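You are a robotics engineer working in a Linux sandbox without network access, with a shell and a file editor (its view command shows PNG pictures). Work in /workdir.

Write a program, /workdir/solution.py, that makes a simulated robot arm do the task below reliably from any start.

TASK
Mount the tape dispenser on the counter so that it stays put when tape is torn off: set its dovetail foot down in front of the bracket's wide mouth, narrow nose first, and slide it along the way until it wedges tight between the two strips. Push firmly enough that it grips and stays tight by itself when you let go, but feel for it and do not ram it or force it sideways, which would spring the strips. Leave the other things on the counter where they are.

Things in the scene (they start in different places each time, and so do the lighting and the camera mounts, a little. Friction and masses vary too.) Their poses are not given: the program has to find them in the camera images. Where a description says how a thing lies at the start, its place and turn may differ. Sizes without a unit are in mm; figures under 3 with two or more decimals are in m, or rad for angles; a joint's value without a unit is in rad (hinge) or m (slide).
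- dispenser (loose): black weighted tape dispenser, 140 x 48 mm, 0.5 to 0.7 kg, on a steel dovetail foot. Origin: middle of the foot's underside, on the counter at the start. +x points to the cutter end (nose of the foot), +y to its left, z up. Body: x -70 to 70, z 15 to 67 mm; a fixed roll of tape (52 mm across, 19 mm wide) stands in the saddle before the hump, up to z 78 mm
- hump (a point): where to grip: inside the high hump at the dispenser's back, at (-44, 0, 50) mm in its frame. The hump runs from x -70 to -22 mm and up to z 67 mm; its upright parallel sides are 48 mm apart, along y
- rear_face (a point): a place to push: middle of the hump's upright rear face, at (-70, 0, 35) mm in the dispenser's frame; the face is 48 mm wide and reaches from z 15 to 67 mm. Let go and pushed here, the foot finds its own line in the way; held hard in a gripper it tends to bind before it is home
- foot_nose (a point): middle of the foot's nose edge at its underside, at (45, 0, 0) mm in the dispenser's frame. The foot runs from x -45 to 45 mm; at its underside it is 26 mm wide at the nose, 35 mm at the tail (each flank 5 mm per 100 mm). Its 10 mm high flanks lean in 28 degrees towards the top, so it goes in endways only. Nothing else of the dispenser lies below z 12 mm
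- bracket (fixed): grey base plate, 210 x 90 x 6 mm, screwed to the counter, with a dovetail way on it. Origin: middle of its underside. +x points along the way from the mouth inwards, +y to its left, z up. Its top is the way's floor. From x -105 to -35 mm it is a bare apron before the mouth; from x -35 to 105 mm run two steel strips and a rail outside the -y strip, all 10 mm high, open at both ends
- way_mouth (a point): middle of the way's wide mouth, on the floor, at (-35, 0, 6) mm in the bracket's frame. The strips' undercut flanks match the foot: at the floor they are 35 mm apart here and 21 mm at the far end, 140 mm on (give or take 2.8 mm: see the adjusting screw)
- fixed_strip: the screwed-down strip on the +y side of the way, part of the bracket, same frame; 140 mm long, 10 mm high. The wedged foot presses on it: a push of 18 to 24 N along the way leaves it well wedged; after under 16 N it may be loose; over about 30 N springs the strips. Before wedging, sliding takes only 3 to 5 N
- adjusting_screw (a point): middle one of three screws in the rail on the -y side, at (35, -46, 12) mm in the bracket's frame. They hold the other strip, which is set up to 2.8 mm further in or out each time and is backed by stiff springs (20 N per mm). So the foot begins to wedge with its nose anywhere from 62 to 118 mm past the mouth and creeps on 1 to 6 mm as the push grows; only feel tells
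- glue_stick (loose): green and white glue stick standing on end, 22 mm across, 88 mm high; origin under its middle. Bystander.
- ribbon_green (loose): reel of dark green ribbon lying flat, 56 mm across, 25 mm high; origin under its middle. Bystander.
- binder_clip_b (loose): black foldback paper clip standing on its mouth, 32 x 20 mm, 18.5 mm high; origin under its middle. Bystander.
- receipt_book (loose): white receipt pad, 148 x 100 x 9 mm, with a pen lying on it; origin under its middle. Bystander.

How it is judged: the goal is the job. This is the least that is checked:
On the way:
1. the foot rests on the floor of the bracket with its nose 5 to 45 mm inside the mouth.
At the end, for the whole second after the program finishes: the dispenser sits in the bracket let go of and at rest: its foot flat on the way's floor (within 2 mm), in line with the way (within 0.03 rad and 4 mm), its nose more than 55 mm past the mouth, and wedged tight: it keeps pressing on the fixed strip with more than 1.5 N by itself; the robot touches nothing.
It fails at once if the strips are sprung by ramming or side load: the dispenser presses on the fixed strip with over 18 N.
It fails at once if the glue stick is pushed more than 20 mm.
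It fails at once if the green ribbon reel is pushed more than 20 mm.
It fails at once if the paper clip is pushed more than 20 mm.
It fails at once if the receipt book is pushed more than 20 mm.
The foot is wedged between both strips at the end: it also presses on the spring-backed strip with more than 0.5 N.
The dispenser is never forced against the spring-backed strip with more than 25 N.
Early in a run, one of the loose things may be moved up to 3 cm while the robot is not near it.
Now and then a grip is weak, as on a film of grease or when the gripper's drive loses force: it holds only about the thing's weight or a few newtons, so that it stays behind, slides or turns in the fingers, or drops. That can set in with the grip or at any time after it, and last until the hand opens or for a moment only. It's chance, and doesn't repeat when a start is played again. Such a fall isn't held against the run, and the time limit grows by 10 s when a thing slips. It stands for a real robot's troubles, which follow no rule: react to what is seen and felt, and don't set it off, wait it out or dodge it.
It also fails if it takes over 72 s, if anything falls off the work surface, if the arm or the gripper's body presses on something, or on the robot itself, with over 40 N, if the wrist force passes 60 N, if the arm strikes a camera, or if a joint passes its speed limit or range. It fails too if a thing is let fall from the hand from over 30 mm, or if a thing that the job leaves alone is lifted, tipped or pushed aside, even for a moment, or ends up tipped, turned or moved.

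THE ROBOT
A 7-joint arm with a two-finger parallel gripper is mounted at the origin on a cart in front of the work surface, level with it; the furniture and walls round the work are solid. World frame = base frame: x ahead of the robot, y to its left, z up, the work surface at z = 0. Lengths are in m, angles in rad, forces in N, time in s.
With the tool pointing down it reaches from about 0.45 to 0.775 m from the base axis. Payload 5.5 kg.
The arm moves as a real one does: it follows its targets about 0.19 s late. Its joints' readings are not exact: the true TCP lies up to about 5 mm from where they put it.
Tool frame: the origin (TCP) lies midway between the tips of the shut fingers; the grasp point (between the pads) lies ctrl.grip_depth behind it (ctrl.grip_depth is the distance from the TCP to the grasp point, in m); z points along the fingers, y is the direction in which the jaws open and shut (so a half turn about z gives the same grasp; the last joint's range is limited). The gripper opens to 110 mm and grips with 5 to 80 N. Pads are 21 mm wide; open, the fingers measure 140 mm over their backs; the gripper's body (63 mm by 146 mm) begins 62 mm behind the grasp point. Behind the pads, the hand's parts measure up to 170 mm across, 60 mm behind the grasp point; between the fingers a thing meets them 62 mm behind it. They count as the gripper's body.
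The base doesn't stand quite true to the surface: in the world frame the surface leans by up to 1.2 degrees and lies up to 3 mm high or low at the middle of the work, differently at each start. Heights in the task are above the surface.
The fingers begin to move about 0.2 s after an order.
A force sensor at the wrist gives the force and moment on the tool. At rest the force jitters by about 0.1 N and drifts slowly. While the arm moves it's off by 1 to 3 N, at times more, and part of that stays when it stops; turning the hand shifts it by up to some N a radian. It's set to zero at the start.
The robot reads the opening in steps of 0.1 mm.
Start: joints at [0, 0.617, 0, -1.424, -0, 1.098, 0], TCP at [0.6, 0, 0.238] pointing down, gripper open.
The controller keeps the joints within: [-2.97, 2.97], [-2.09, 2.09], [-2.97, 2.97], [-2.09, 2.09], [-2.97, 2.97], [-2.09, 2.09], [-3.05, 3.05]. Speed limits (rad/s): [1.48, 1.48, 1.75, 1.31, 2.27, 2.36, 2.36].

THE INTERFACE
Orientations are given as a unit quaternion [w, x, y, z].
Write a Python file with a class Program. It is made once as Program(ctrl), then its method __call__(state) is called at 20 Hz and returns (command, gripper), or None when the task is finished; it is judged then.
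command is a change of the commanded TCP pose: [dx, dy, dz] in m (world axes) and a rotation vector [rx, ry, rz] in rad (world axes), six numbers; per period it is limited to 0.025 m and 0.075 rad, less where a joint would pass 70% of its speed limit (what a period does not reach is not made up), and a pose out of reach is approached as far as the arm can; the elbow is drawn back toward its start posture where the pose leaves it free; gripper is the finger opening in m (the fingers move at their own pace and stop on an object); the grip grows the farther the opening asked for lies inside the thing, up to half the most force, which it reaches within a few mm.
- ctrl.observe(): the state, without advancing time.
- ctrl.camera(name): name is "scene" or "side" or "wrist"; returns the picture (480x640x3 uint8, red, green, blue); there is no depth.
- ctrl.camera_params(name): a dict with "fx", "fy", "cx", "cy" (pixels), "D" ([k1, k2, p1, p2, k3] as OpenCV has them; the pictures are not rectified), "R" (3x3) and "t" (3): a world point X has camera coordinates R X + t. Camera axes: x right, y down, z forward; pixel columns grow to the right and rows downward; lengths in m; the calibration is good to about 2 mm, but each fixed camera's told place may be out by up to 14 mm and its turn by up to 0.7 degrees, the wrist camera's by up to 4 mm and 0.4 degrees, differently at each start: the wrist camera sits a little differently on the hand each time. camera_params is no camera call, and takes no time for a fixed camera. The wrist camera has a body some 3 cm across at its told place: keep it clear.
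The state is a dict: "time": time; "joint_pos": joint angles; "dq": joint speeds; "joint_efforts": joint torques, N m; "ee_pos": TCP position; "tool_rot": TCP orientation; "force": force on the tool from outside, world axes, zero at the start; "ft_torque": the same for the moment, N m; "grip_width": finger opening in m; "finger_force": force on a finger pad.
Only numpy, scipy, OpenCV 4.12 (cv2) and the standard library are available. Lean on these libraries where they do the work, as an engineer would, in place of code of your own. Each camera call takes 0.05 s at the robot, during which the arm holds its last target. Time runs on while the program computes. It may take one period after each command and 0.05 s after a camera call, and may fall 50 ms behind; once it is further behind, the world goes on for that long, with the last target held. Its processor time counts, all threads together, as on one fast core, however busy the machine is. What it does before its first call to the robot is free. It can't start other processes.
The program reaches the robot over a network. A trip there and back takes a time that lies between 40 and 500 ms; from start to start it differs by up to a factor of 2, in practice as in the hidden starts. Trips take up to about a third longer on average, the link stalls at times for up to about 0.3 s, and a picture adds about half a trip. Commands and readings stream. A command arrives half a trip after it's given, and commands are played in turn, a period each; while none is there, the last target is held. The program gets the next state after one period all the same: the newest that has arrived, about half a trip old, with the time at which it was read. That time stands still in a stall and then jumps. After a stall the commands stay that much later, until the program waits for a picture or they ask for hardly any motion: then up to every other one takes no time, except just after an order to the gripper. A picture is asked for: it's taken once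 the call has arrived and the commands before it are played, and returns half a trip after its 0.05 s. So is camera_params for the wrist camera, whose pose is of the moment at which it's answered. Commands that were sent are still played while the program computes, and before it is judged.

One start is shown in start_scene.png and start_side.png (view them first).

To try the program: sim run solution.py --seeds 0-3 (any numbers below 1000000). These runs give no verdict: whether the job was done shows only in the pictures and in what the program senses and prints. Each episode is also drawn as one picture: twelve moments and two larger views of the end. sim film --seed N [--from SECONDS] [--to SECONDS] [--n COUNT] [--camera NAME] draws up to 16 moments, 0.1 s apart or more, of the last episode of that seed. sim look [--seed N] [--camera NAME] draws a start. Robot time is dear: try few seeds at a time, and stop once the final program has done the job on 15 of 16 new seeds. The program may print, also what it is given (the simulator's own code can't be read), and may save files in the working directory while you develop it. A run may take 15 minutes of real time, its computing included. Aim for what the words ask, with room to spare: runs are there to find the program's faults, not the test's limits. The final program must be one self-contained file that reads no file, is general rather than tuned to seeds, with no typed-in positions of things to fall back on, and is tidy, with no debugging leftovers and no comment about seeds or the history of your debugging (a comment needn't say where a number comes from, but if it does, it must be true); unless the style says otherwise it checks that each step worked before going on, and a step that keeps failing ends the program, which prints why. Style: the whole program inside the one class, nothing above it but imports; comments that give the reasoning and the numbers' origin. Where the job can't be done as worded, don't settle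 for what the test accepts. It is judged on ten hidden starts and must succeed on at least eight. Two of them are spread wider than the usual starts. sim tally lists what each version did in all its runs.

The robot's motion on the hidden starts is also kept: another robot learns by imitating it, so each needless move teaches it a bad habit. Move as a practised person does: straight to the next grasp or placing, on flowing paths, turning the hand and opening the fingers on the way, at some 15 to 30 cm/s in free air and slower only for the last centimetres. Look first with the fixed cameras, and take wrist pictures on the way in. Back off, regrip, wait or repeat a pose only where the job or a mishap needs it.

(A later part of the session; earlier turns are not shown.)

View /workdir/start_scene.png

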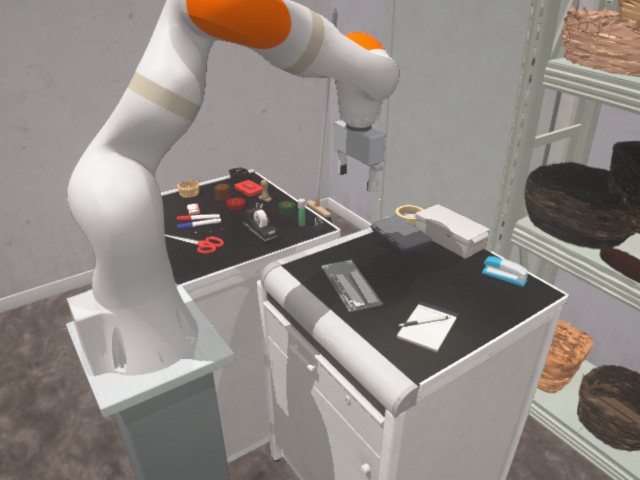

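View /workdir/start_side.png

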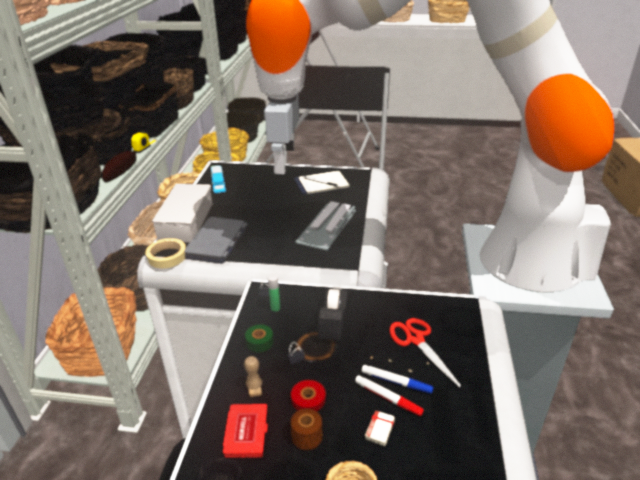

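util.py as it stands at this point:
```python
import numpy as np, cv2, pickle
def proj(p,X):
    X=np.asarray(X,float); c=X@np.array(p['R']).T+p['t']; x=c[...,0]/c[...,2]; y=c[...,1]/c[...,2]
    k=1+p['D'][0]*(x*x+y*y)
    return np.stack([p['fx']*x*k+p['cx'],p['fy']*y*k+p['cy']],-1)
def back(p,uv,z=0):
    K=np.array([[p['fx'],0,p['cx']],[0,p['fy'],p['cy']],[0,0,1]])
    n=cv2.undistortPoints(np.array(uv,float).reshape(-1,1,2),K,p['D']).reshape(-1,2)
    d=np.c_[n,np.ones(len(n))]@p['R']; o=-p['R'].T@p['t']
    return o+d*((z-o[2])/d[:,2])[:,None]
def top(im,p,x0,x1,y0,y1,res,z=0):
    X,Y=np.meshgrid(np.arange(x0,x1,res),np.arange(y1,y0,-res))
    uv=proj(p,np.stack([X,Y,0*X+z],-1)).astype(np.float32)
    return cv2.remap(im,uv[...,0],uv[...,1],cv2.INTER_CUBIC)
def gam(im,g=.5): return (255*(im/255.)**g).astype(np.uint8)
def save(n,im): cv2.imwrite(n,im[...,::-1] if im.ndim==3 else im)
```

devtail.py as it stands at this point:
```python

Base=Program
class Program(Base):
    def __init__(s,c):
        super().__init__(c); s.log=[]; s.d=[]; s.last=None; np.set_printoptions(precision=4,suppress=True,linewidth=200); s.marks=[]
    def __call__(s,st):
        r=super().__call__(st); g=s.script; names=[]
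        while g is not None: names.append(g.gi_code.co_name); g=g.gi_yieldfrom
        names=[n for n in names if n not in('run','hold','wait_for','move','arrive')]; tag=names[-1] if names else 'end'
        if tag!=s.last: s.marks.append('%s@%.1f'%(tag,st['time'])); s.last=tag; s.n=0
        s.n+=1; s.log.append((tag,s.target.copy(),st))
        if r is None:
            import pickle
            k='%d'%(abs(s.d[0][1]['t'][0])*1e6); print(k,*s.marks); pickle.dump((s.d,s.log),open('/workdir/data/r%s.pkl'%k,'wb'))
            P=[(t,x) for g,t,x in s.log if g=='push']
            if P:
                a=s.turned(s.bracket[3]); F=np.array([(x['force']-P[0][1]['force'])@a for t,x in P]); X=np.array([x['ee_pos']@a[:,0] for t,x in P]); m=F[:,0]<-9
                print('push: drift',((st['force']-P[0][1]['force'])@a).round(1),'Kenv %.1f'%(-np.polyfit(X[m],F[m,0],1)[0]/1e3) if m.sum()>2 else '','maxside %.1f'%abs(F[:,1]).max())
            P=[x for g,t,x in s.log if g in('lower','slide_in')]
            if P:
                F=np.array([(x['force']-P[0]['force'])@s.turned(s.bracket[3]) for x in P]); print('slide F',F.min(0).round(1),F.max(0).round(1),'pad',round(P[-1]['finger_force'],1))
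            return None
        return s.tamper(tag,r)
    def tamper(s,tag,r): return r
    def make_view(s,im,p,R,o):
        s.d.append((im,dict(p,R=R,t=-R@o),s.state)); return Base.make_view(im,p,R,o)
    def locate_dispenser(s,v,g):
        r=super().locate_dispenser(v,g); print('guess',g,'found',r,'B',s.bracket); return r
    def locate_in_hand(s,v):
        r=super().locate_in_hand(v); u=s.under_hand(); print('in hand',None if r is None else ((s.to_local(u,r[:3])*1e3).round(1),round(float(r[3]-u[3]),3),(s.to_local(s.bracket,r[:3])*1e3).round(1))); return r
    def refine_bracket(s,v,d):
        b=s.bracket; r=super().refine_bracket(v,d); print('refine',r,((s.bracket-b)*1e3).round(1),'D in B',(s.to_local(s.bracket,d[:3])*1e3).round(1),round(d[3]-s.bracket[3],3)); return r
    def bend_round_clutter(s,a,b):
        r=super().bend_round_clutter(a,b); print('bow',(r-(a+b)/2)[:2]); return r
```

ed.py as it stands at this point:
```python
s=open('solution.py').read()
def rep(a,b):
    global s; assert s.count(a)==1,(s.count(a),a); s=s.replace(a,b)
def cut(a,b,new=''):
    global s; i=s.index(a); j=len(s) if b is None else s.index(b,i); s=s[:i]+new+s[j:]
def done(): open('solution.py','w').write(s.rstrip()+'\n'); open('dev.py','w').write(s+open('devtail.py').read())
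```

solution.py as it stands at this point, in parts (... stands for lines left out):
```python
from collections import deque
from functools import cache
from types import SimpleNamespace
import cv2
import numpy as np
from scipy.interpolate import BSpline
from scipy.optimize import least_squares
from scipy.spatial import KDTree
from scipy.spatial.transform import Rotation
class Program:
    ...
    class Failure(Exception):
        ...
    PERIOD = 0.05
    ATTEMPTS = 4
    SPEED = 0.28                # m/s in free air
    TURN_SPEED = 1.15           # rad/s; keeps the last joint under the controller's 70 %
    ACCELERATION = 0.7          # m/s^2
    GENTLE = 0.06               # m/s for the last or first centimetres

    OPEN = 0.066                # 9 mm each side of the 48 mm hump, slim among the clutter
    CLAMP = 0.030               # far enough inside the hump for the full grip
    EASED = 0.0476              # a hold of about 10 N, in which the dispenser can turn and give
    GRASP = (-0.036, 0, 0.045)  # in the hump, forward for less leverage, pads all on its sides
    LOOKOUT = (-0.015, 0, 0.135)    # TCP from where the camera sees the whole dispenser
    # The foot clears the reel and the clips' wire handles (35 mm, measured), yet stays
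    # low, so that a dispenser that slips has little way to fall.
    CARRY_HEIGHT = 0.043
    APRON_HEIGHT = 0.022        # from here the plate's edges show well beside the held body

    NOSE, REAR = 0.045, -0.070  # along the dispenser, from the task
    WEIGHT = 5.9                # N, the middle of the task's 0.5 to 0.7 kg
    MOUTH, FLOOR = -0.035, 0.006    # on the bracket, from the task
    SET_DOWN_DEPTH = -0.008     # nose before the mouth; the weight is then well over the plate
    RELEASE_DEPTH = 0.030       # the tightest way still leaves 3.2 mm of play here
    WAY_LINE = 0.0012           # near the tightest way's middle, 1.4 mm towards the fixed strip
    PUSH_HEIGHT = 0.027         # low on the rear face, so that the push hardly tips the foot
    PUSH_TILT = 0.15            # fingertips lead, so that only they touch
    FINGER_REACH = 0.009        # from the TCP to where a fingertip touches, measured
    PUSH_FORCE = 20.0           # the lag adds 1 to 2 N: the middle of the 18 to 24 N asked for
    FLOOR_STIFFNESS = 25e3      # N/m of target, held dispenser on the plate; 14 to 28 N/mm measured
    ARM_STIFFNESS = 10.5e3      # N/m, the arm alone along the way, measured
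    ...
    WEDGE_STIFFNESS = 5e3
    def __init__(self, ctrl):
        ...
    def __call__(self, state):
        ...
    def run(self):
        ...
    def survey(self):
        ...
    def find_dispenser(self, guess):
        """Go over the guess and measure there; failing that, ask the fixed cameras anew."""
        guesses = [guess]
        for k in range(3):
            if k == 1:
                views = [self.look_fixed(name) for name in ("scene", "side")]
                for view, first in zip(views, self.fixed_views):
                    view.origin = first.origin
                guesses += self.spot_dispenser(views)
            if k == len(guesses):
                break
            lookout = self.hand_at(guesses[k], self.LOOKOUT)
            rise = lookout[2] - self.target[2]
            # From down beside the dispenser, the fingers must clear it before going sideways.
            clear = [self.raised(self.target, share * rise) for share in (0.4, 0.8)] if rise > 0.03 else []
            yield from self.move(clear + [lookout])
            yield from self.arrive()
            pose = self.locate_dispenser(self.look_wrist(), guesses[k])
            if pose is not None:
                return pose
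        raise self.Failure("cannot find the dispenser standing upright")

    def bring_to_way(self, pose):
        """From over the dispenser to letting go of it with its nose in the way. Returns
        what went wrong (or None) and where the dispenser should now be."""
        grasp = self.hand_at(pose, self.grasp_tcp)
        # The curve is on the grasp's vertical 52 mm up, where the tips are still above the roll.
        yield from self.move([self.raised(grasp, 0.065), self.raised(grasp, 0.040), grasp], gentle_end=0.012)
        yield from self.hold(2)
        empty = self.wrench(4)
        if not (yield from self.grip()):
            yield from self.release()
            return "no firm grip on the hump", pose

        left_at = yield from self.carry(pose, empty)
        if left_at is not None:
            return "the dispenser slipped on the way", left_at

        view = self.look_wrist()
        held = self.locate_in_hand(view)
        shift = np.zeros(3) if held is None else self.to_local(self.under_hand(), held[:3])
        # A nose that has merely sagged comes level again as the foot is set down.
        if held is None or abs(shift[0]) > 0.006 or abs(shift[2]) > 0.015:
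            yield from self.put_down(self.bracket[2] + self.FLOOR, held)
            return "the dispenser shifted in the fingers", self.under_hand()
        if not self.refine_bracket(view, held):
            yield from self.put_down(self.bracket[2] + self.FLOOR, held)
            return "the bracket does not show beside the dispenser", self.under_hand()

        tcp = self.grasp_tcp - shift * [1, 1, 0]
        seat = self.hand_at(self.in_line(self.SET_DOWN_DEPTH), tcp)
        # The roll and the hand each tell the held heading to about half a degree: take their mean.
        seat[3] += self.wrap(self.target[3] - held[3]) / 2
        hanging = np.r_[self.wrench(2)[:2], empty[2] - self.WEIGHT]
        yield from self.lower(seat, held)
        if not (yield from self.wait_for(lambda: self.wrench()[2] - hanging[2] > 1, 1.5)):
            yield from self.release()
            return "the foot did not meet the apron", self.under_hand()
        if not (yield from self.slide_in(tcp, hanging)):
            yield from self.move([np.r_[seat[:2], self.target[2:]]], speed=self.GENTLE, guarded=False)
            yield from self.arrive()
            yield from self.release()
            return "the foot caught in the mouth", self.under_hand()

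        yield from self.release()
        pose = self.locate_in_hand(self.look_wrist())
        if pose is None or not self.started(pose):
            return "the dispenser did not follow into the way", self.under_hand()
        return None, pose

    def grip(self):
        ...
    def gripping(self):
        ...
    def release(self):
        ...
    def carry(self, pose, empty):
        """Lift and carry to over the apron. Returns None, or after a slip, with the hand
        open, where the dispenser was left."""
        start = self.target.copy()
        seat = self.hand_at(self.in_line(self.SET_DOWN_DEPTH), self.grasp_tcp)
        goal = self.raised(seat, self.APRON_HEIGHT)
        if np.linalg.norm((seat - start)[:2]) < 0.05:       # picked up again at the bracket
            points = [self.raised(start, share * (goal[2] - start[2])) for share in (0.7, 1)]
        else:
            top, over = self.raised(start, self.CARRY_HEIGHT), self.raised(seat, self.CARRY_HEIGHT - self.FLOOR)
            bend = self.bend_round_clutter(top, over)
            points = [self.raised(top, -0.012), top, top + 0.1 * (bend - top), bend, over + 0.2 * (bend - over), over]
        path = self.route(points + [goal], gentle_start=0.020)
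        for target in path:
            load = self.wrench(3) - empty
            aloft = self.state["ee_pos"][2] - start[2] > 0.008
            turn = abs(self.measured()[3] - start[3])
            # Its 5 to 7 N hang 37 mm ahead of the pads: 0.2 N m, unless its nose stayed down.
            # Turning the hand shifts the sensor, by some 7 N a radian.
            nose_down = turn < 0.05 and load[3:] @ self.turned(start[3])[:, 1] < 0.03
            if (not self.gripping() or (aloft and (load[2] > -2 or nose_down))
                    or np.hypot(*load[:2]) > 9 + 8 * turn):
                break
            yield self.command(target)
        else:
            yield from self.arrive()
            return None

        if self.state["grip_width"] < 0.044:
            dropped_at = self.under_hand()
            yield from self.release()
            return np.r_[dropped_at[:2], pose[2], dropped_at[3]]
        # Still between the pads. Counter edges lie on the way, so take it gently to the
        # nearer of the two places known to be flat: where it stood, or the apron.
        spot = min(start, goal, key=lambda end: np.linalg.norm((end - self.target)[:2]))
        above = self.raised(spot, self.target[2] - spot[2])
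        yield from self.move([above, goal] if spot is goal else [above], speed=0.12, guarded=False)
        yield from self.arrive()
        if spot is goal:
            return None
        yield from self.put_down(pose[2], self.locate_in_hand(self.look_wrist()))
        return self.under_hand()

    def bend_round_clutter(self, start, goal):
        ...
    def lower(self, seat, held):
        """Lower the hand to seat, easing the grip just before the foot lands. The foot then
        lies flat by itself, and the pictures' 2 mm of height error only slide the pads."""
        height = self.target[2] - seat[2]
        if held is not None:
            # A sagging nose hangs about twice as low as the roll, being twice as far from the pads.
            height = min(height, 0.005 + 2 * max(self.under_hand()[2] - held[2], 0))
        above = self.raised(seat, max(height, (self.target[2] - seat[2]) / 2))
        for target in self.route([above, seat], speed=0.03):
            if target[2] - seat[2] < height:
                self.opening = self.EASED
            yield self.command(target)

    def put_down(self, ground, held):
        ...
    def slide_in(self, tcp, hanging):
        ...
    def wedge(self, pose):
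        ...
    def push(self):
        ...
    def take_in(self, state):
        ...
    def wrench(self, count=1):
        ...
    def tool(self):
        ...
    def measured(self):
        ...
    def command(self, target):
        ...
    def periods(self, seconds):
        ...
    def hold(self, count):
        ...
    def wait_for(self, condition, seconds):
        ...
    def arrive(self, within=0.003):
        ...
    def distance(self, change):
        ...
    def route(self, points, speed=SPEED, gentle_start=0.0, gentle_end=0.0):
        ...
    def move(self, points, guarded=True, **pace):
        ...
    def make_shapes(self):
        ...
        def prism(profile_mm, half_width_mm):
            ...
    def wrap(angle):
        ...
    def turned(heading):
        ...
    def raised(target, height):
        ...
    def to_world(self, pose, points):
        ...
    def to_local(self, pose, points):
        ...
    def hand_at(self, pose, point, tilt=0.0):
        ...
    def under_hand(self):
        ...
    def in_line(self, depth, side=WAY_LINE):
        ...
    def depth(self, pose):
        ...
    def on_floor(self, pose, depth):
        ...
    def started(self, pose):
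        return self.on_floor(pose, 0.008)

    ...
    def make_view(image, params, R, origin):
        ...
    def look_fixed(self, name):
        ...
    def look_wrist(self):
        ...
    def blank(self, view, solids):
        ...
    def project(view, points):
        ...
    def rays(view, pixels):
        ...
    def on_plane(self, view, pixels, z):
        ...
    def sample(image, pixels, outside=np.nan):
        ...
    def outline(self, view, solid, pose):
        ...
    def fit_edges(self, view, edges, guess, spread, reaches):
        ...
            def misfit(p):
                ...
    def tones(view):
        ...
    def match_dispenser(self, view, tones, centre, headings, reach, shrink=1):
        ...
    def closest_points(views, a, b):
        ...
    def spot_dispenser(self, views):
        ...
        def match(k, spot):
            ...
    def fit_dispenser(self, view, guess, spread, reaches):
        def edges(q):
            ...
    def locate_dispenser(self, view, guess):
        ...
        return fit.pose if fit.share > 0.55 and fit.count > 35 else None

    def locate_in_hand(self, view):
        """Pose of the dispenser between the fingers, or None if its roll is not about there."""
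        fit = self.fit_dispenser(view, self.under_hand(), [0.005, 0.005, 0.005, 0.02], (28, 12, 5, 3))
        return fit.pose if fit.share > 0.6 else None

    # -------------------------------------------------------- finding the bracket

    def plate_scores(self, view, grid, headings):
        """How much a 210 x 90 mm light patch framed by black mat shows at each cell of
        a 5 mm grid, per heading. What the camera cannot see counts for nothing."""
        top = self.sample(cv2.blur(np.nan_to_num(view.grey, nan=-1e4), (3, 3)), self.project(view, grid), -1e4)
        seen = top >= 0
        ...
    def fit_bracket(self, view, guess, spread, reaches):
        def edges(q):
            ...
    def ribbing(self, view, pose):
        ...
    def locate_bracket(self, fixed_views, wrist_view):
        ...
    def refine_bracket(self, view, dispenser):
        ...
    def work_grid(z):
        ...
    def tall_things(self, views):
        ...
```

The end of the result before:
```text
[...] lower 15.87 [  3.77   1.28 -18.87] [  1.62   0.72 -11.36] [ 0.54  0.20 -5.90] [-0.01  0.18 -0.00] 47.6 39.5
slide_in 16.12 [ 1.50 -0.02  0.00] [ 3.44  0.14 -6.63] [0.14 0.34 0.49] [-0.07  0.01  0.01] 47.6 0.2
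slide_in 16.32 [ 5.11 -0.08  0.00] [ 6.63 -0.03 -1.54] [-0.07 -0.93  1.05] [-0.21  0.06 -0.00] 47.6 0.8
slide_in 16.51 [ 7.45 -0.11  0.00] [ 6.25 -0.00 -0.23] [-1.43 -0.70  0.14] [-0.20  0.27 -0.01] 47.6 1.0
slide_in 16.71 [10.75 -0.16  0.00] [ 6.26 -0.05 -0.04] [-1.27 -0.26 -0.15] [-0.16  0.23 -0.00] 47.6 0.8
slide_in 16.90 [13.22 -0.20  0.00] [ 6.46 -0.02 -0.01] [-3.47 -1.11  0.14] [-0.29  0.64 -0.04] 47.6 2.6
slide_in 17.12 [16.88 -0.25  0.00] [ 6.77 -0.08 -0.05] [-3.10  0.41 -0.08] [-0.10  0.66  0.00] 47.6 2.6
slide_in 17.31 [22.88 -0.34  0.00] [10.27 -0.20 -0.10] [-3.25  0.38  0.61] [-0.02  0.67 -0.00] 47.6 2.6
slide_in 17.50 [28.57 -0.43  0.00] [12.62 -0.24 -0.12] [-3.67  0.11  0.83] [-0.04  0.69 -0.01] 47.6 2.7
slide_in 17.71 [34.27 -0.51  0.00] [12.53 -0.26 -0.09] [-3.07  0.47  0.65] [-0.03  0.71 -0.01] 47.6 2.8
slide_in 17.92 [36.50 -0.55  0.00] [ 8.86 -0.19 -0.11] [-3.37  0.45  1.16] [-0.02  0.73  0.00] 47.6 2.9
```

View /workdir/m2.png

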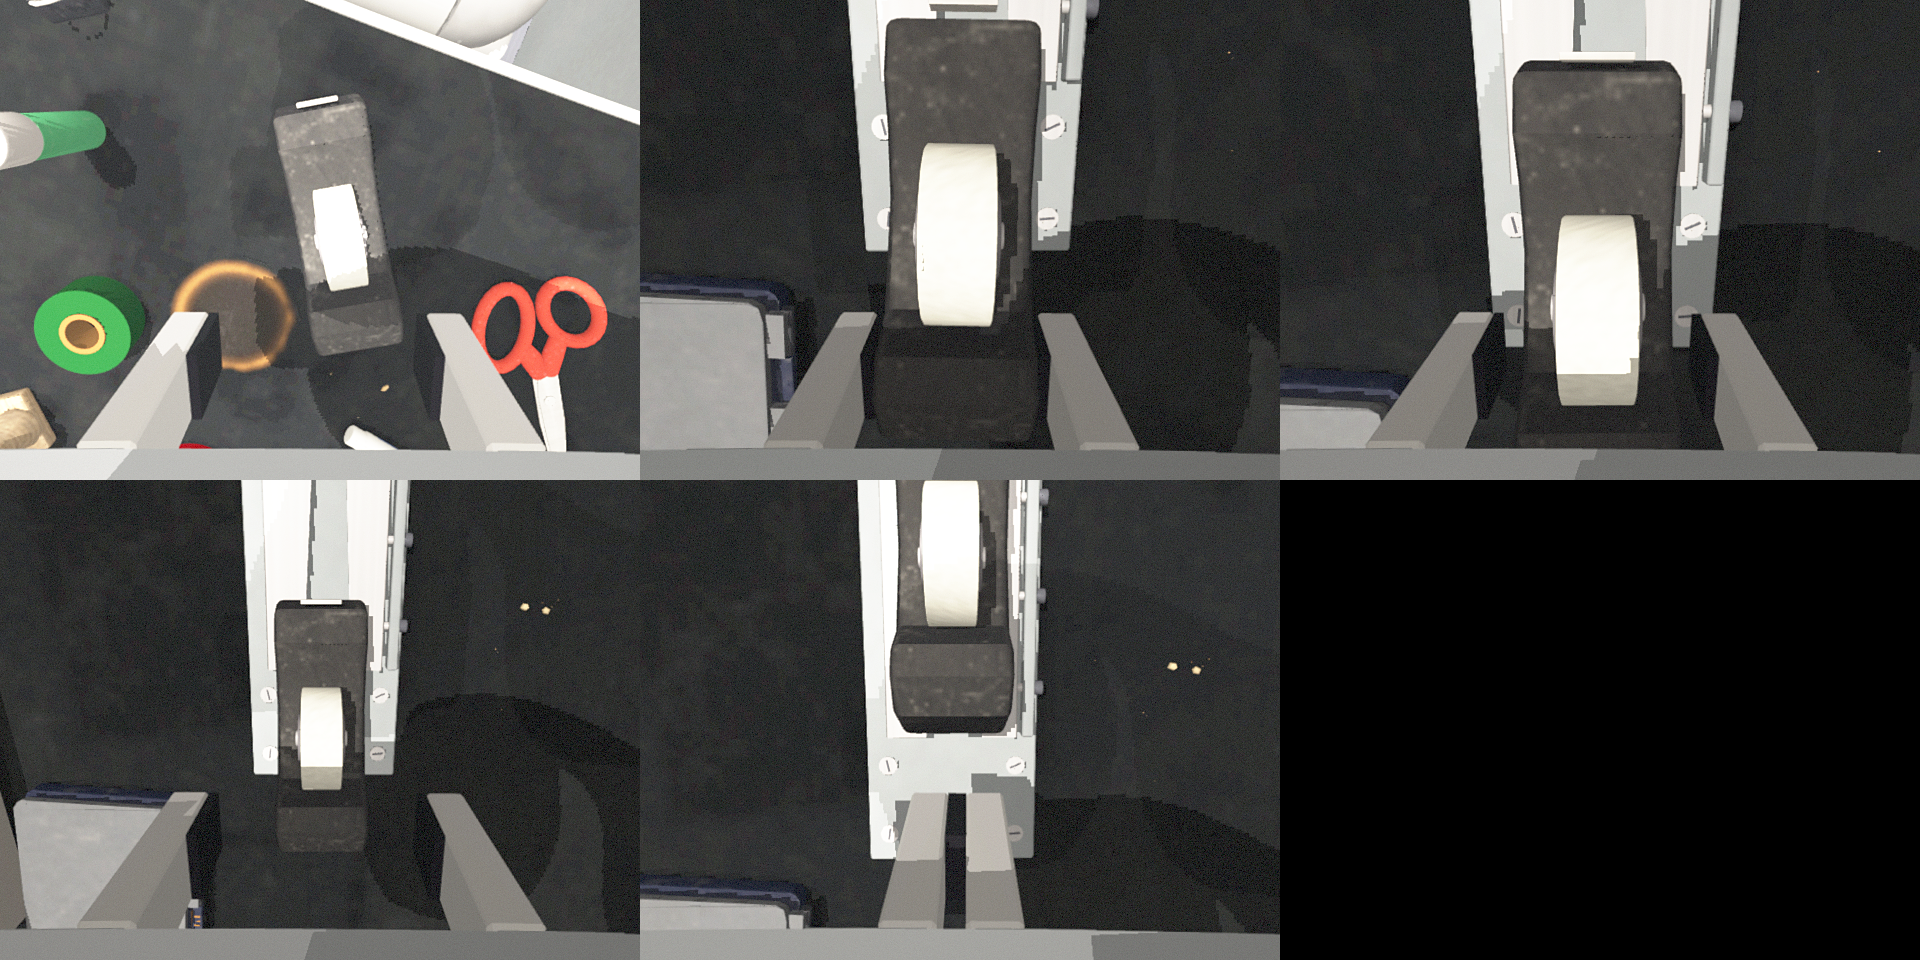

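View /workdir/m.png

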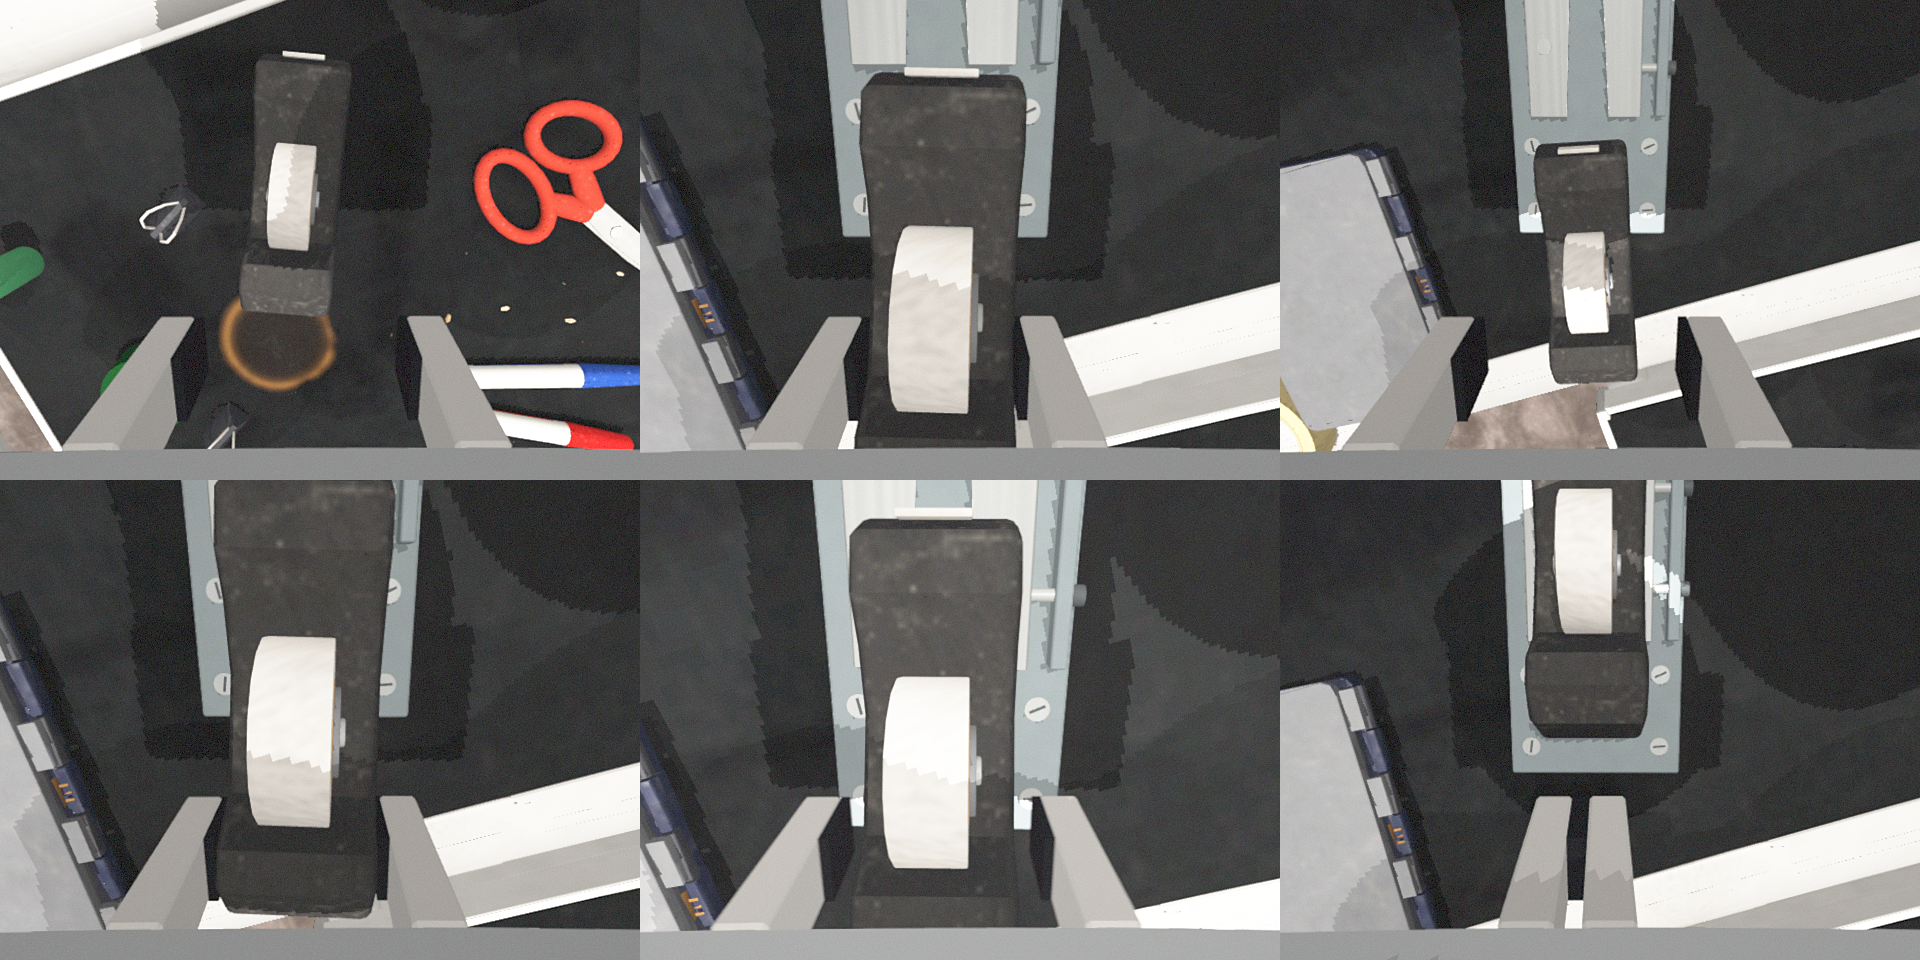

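```bash
cd /workdir; f=$(sim film --seed 40 --from 3.2 --to 5.6 --n 16 --camera wrist | awk '{print $NF}'); cp $f m2.png; python3 - <<'E'
from util import *
np.set_printoptions(precision=4,suppress=True)
d,l=pickle.load(open('data/r403685.pkl','rb'))
print([(x[2]['time'],x[2]['ee_pos']) for x in d[:4]])
for g,t,st in l[30:85:3]: print(g,st['time'],t,st['ee_pos'],st['force'])
E
```

View /workdir/m2.png

```text
[(0.0, array([ 0.6   , -0.    ,  0.2375])), (0.0, array([ 0.6   , -0.    ,  0.2375])), (0.975, array([ 0.6   , -0.    ,  0.2375])), (4.2, array([0.4354, 0.2825, 0.135 ]))]
find_dispenser 2.9 [ 0.4652  0.2313  0.1536 -1.543   0.0003] [0.5084 0.1582 0.1802] [ 1.7535 -0.7258  0.4677]
find_dispenser 3.0583 [ 0.4506  0.2564  0.1445 -1.7107  0.0001] [0.4926 0.1853 0.1703] [ 1.0367 -0.5087 -0.6126]
find_dispenser 3.2083 [ 0.4403  0.274   0.1381 -1.8281  0.    ] [0.4776 0.211  0.161 ] [ 1.2495 -1.0612  0.0411]
find_dispenser 3.325 [ 0.4357  0.2819  0.1352 -1.8809  0.    ] [0.4659 0.231  0.1538] [ 1.0732 -0.3625 -0.3582]
find_dispenser 3.5083 [ 0.4354  0.2825  0.135  -1.885   0.    ] [0.4493 0.2593 0.1435] [-0.1756 -0.243  -0.4511]
find_dispenser 3.65 [ 0.4354  0.2825  0.135  -1.885   0.    ] [0.4407 0.2737 0.1383] [0.5552 0.7542 0.0091]
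find_dispenser 3.7917 [ 0.4354  0.2825  0.135  -1.885   0.    ] [0.4367 0.2803 0.1358] [ 0.5824 -0.0925 -0.3017]
bring_to_way 4.45 [ 0.4379  0.2827  0.128  -1.8997  0.    ] [0.4354 0.2825 0.135 ] [ 0.5765 -0.3825  0.1174]
bring_to_way 4.6167 [ 0.4451  0.283   0.1067 -1.9409  0.    ] [0.4354 0.2826 0.135 ] [ 0.484  -0.7038  0.2343]
bring_to_way 4.75 [ 0.4506  0.2833  0.0819 -1.972   0.    ] [0.4365 0.2826 0.1324] [-0.1786 -0.6853  1.0775]
bring_to_way 4.9167 [ 0.4506  0.2833  0.0578 -1.9721  0.    ] [0.4411 0.2829 0.1194] [ 0.0188 -1.2343 -0.5299]
bring_to_way 5.0667 [ 0.4506  0.2833  0.0411 -1.9721  0.    ] [0.447  0.2833 0.0995] [ 0.96    0.5697 -0.9258]
bring_to_way 5.2167 [ 0.4506  0.2833  0.0323 -1.9721  0.    ] [0.4499 0.2834 0.0773] [ 0.249  -0.0928  1.12  ]
bring_to_way 5.35 [ 0.4506  0.2833  0.029  -1.9721  0.    ] [0.4505 0.2834 0.0573] [ 0.3898 -0.924  -0.1148]
grip 5.5083 [ 0.4506  0.2833  0.029  -1.9721  0.    ] [0.4506 0.2833 0.0416] [ 0.5751 -0.5843 -0.4919]
grip 5.6583 [ 0.4506  0.2833  0.029  -1.9721  0.    ] [0.4504 0.2834 0.0327] [-2.6598  0.9179  2.0216]
grip 5.8167 [ 0.4506  0.2833  0.029  -1.9721  0.    ] [0.4503 0.2834 0.0297] [-3.3819  1.5229  2.7714]
carry 5.9583 [ 0.4506  0.2833  0.0299 -1.9721  0.    ] [0.4504 0.2834 0.0292] [-2.0968 -1.1354  3.145 ]
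carry 6.175 [ 0.4506  0.2833  0.0382 -1.9721  0.    ] [0.4504 0.2834 0.0291] [-2.5529  0.2231  6.6531]
```

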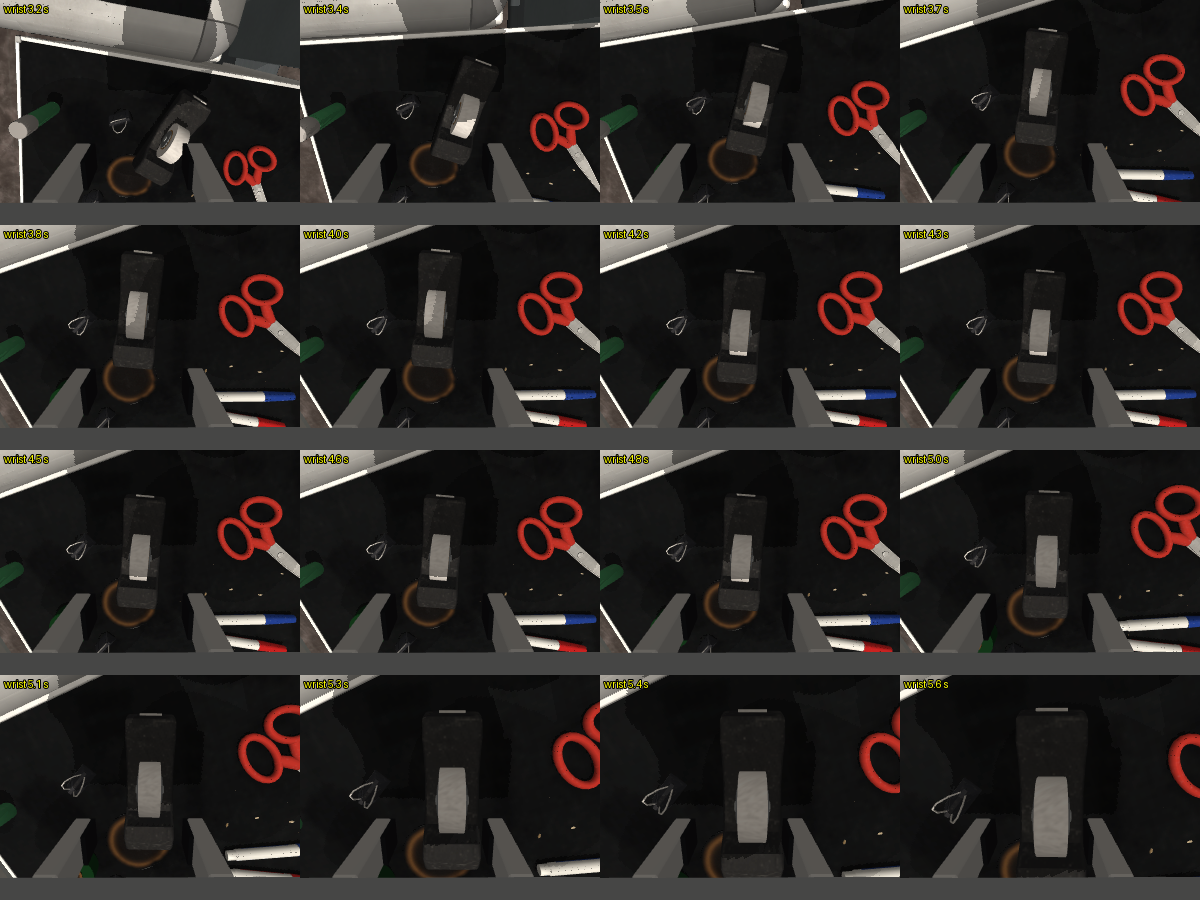

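```bash
cd /workdir; python3 - <<'E'
from ed import *
cut("            yield from self.arrive()\n            pose = self.locate_dispenser","        raise self.Failure(\"cannot find","""            yield from self.arrive(0.020)
            pose = self.locate_dispenser(self.look_wrist(), guesses[k])
            if pose is None:
                continue
            # It can still be nudged until the hand is right at it, so the picture that
            # counts is taken with the fingertips just over the hump.
            brink = self.hand_at(pose, self.BRINK)
            yield from self.move([self.raised(brink, 0.025), brink])
            yield from self.arrive(0.005)
            pose = self.track_dispenser(self.look_wrist(), pose)
            if pose is not None:
                return pose
""")
rep("LOOKOUT = (-0.015, 0, 0.135)    # TCP from where the camera sees the whole dispenser\n","LOOKOUT = (-0.005, 0, 0.145)    # TCP from where the camera sees the whole dispenser\n    BRINK = (-0.036, 0, 0.080)  # TCP just clear of the hump and the roll\n")
cut("        # The curve is on the grasp's","        yield from self.hold(2)","""        # The curve joins the grasp's vertical while the tips are still above the hump.
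        yield from self.move([self.raised(grasp, 0.045), self.raised(grasp, 0.028), grasp], gentle_end=0.012)
""")
cut("    def locate_in_hand","    # -------------------------------------------------------- finding the br",'''    def track_dispenser(self, view, expected):
        """As locate_dispenser, but quick when the dispenser is about where it should be."""
        fit = self.fit_dispenser(view, expected, [0.005, 0.005, 0.005, 0.03], (28, 12, 5, 3))
        return fit.pose if fit.share > 0.7 and fit.count > 60 else self.locate_dispenser(view, expected)

''')
rep("held = self.locate_in_hand(view)","held = self.track_dispenser(view, self.under_hand())")
rep("pose = self.locate_in_hand(self.look_wrist())","pose = self.track_dispenser(self.look_wrist(), self.under_hand())")
rep("self.locate_in_hand(self.look_wrist()))","self.track_dispenser(self.look_wrist(), self.under_hand()))")
rep("EASED = 0.0476              # a hold of about 10 N,","EASED = 0.04725             # a hold of about 12 N,")
rep("0.005 + 2 * max(","0.004 + 2 * max(")
rep("self.on_floor(pose, 0.008)","self.on_floor(pose, 0.005)")
cut("        if np.linalg.norm((seat - start)[:2])","        else:\n            top","""        if np.linalg.norm((seat - start)[:2]) < 0.06:
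            # Picked up again at the bracket. A nose under the strips must come out endways.
            out = start - max(self.depth(pose) + 0.005, 0) * np.r_[self.turned(self.bracket[3])[:, 0], 0, 0]
            points = [self.raised(out, share * (goal[2] - start[2])) for share in (0.02, 0.2, 0.7, 1)]
""")
t=open('devtail.py').read()
t=t.replace("def locate_in_hand(s,v):\n        r=super().locate_in_hand(v); u=s.under_hand(); print('in hand'","def track_dispenser(s,v,u):\n        r=super().track_dispenser(v,u); print('track'").replace("print('bow',(r-(a+b)/2)[:2]);","np.any(abs(r-(a+b)/2)>1e-6) and print('bow',(r-(a+b)/2)[:2]);")
open('devtail.py','w').write(t)
done()
E
sim run dev.py --seeds 40; sim run dev.py --seeds 15-18
```

```text
seed 40: ran (23.43 s, 0.92 s of it while the program computed)
  peaks (forces smoothed over 0.04 s; joint_speed as a share of its limit): {'wrist_N': 22.26, 'joint_speed': 0.59}
  printed:
    guess [ 0.4307  0.2683  0.     -1.885 ] found [ 0.4359  0.2513 -0.0039 -1.9788] B [ 0.5968 -0.0773 -0.0061 -1.8809]
    guess [ 0.4359  0.2513 -0.0039 -1.9788] found [ 0.4381  0.2712 -0.005  -1.9744] B [ 0.5968 -0.0773 -0.0061 -1.8809]
    track (array([-19.1,  -6. ,  -1.1]), 0.004, array([-283.5, -257.6,    1.2]))
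    track (array([ 0.8,  2.4, -0.3]), -0.031, array([-87.1,   3.4,  27.6]))
    refine True [ 2.9 -5.4 -0.2  0.7] D in B [-91.4  -0.9  27.7] -0.031
    track (array([-0.4,  3.2,  0.6]), -0.013, array([-51.3,   2.3,   7.1]))
    refine True [ 0.1 -0.3  0.5  1.7] D in B [-11.5   1.7   8.4] -0.0
    Wedged with 21.2 N, the nose 68 mm past the mouth.
    403685 find_dispenser@0.0 bring_to_way@5.1 grip@6.6 carry@7.1 lower@9.8 bring_to_way@10.9 slide_in@11.2 release@13.2 wedge@13.5 push@15.3 wedge@20.6 end@21.7
    push: drift [ 0.1 -0.2  0.8] Kenv 2.2 maxside 2.9
    slide F [-8.8 -5.  -0.1] [ 0.2  0.1 16.3] pad 7.4
seed 40 drawn, picture: /workdir/pics/film_28_40.png
1 run
seed 15: ran (33.53 s, 2.0 s of it while the program computed)
  peaks (forces smoothed over 0.04 s; joint_speed as a share of its limit): {'wrist_N': 21.72, 'joint_speed': 0.57}
  printed:
    guess [ 0.5093  0.3235  0.     -1.2566] found [ 0.5113  0.3153  0.0002 -1.1665] B [ 0.6006 -0.1011 -0.0057 -1.894 ]
    track (array([ 2.1, -0.6,  1.3]), 0.003, array([-364.6, -215.9,    7.1]))
    bow [-0.0165 -0.0072]
    guess [ 0.6295 -0.018   0.0221 -1.8939] found [ 0.6328 -0.0195  0.0213 -1.9207] B [ 0.6006 -0.1011 -0.0057 -1.894 ]
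    track (array([ 0.3,  3.7, -0.8]), -0.027, array([-87.7,   4.6,  27. ]))
    refine True [ 2.7 -7.2  0.6 -4.5] D in B [-93.7  -0.6  26.4] -0.022
    guess [ 0.6165 -0.0597  0.0013 -1.8851] found [ 0.6169 -0.067   0.0013  1.2393] B [ 0.6033 -0.1084 -0.0051 -1.8985]
    track (array([ 6.8,  2.7, -0. ]), 3.124, array([-43.5,  -0.4,   6.4]))
    Trying again: the dispenser did not follow into the way.
    guess [ 0.6165 -0.0597  0.0013 -1.8851] found [ 0.6202 -0.0589  0.0012 -1.9012] B [ 0.6033 -0.1084 -0.0051 -1.8985]
    guess [ 0.6202 -0.0589  0.0012 -1.9012] found [ 0.6201 -0.0585  0.     -1.9009] B [ 0.6033 -0.1084 -0.0051 -1.8985]
    track (array([-0.4, -0.3, -1.2]), 0.0, array([-52.6,  -0.2,   5.1]))
    refine True [0.7 1.3 0.4 0.4] D in B [33.4 -0.7  5.8] 0.004
    Wedged with 21.4 N, the nose 113 mm past the mouth.
    424651 find_dispenser@0.0 bring_to_way@5.1 grip@6.2 carry@6.8 lower@9.8 bring_to_way@11.5 slide_in@11.9 release@14.4 find_dispenser@14.7 wedge@18.1 push@20.3 wedge@30.7 end@31.8
    push: drift [-0.2  0.   0.4] Kenv 3.6 maxside 2.3
    slide F [-11.   -9.2   0. ] [ 0.   1.3 23.9] pad 6.6
seed 16: ran (12.4 s, 1.69 s of it while the program computed)
  peaks (forces smoothed over 0.04 s; joint_speed as a share of its limit): {'wrist_N': 1.56, 'joint_speed': 0.63}
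  printed:
    guess [ 0.4258  0.2994 -0.     -1.5708] found None B [ 0.5622 -0.0767 -0.0014 -1.6851]
    guess [ 0.4179  0.2811 -0.     -1.5708] found None B [ 0.5622 -0.0767 -0.0014 -1.6851]
    guess [0.3102 0.5871 0.     1.5708] found None B [ 0.5622 -0.0767 -0.0014 -1.6851]
    Stopped: cannot find the dispenser standing upright
    412624 find_dispenser@0.0 end@10.3
seed 17: ran (27.41 s, 1.83 s of it while the program computed)
  peaks (forces smoothed over 0.04 s; joint_speed as a share of its limit): {'wrist_N': 21.4, 'joint_speed': 0.58}
  printed:
    guess [ 0.4318  0.1999 -0.     -1.5708] found [ 0.4325  0.1889  0.0023 -1.719 ] B [ 0.5814 -0.1498 -0.003  -1.6687]
    guess [ 0.4325  0.1889  0.0023 -1.719 ] found [ 0.4331  0.1875  0.0023 -1.7089] B [ 0.5814 -0.1498 -0.003  -1.6687]
    track (array([ 1.3,  0.8, -0. ]), 0.01, array([-321.2, -180.6,    5.3]))
    track (array([-0.2,  0.9, -0.2]), -0.005, array([-88.2,   1.9,  27.7]))
    refine True [-3.4 -3.7  1.6 -5.8] D in B [-92.2   4.3  26.1] 0.001
    guess [ 0.5836 -0.104   0.0046 -1.6722] found [ 0.5825 -0.1117  0.0045  1.4551] B [ 0.578  -0.1534 -0.0014 -1.6745]
    track (array([ 7.9, -0.3, -0.1]), 3.127, array([-41.9,   0.1,   5.9]))
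    Trying again: the dispenser did not follow into the way.
    guess [ 0.5836 -0.104   0.0046 -1.6722] found [ 0.5834 -0.1052  0.0055 -1.6876] B [ 0.578  -0.1534 -0.0014 -1.6745]
    guess [ 0.5834 -0.1052  0.0055 -1.6876] found [ 0.5836 -0.1029  0.0031 -1.6853] B [ 0.578  -0.1534 -0.0014 -1.6745]
    track (array([-2.3, -0.1, -2.3]), 0.002, array([-50.8,   0.3,   4.5]))
    refine True [ 0.3  0.8  0.8 -0.2] D in B [19.4 -0.   5.8] 0.004
    Wedged with 21.3 N, the nose 99 mm past the mouth.
    413416 find_dispenser@0.0 bring_to_way@4.6 grip@5.9 carry@6.5 lower@9.1 bring_to_way@10.2 slide_in@10.2 release@12.0 find_dispenser@12.3 wedge@15.3 push@17.4 wedge@24.8 end@25.8
    push: drift [-0.4 -0.2  0.7] Kenv 4.0 maxside 2.5
    slide F [-4.1 -1.2  0. ] [0.6 0.  5.3] pad 7.2
seed 18: ran (28.11 s, 2.12 s of it while the program computed)
  peaks (forces smoothed over 0.04 s; joint_speed as a share of its limit): {'wrist_N': 21.51, 'joint_speed': 0.56}
  printed:
    guess [ 0.4975  0.1817  0.     -1.2566] found [ 0.5047  0.2104  0.0008 -1.3231] B [ 0.5485 -0.1274 -0.0001 -1.8726]
    track (array([ 0.9, -0.8,  1.4]), -0.002, array([-308.2, -142.5,    2.3]))
    guess [ 0.5756 -0.0436  0.0278 -1.8725] found [ 0.5747 -0.0431  0.0262 -1.8695] B [ 0.5485 -0.1274 -0.0001 -1.8726]
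    track (array([-0.3, -1.1, -1.6]), 0.003, array([-88.3,  -0.1,  26.3]))
    refine True [ 1.4  0.7  2.  -0. ] D in B [-87.2  -1.2  24.4] 0.003
    guess [ 0.5668 -0.0799  0.0081 -1.8741] found [ 0.5632 -0.0859  0.0085  1.2516] B [ 0.5499 -0.1267  0.0019 -1.8726]
    track (array([ 6.8, -1.6,  0.4]), 3.126, array([-42.9,   0.6,   6.6]))
    Trying again: the dispenser did not follow into the way.
    guess [ 0.5668 -0.0799  0.0081 -1.8741] found [ 0.5651 -0.0788  0.0089 -1.8863] B [ 0.5499 -0.1267  0.0019 -1.8726]
    guess [ 0.5651 -0.0788  0.0089 -1.8863] found [ 0.5654 -0.0775  0.0075 -1.8875] B [ 0.5499 -0.1267  0.0019 -1.8726]
    track (array([-1.4, -0.1, -1.4]), -0.001, array([-51.6,   0.2,   5.7]))
    refine True [0.4 0.8 0.2 0.1] D in B [ 8.4 -0.8  6.8] -0.0
    Wedged with 21.7 N, the nose 88 mm past the mouth.
    417490 find_dispenser@0.0 bring_to_way@5.1 grip@6.1 carry@6.5 lower@9.0 bring_to_way@10.4 slide_in@10.6 release@12.5 find_dispenser@12.8 wedge@15.9 push@18.1 wedge@25.4 end@26.4
    push: drift [-0.2  0.4  0.5] Kenv 2.3 maxside 3.2
    slide F [-9.7 -2.2  0. ] [ 0.   0.  15.7] pad 6.9
seed 15 drawn, picture: /workdir/pics/film_32_15.png
seed 16 drawn, picture: /workdir/pics/film_32_16.png
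seed 17 drawn, picture: /workdir/pics/film_32_17.png
seed 18 drawn, picture: /workdir/pics/film_32_18.png
4 run
```

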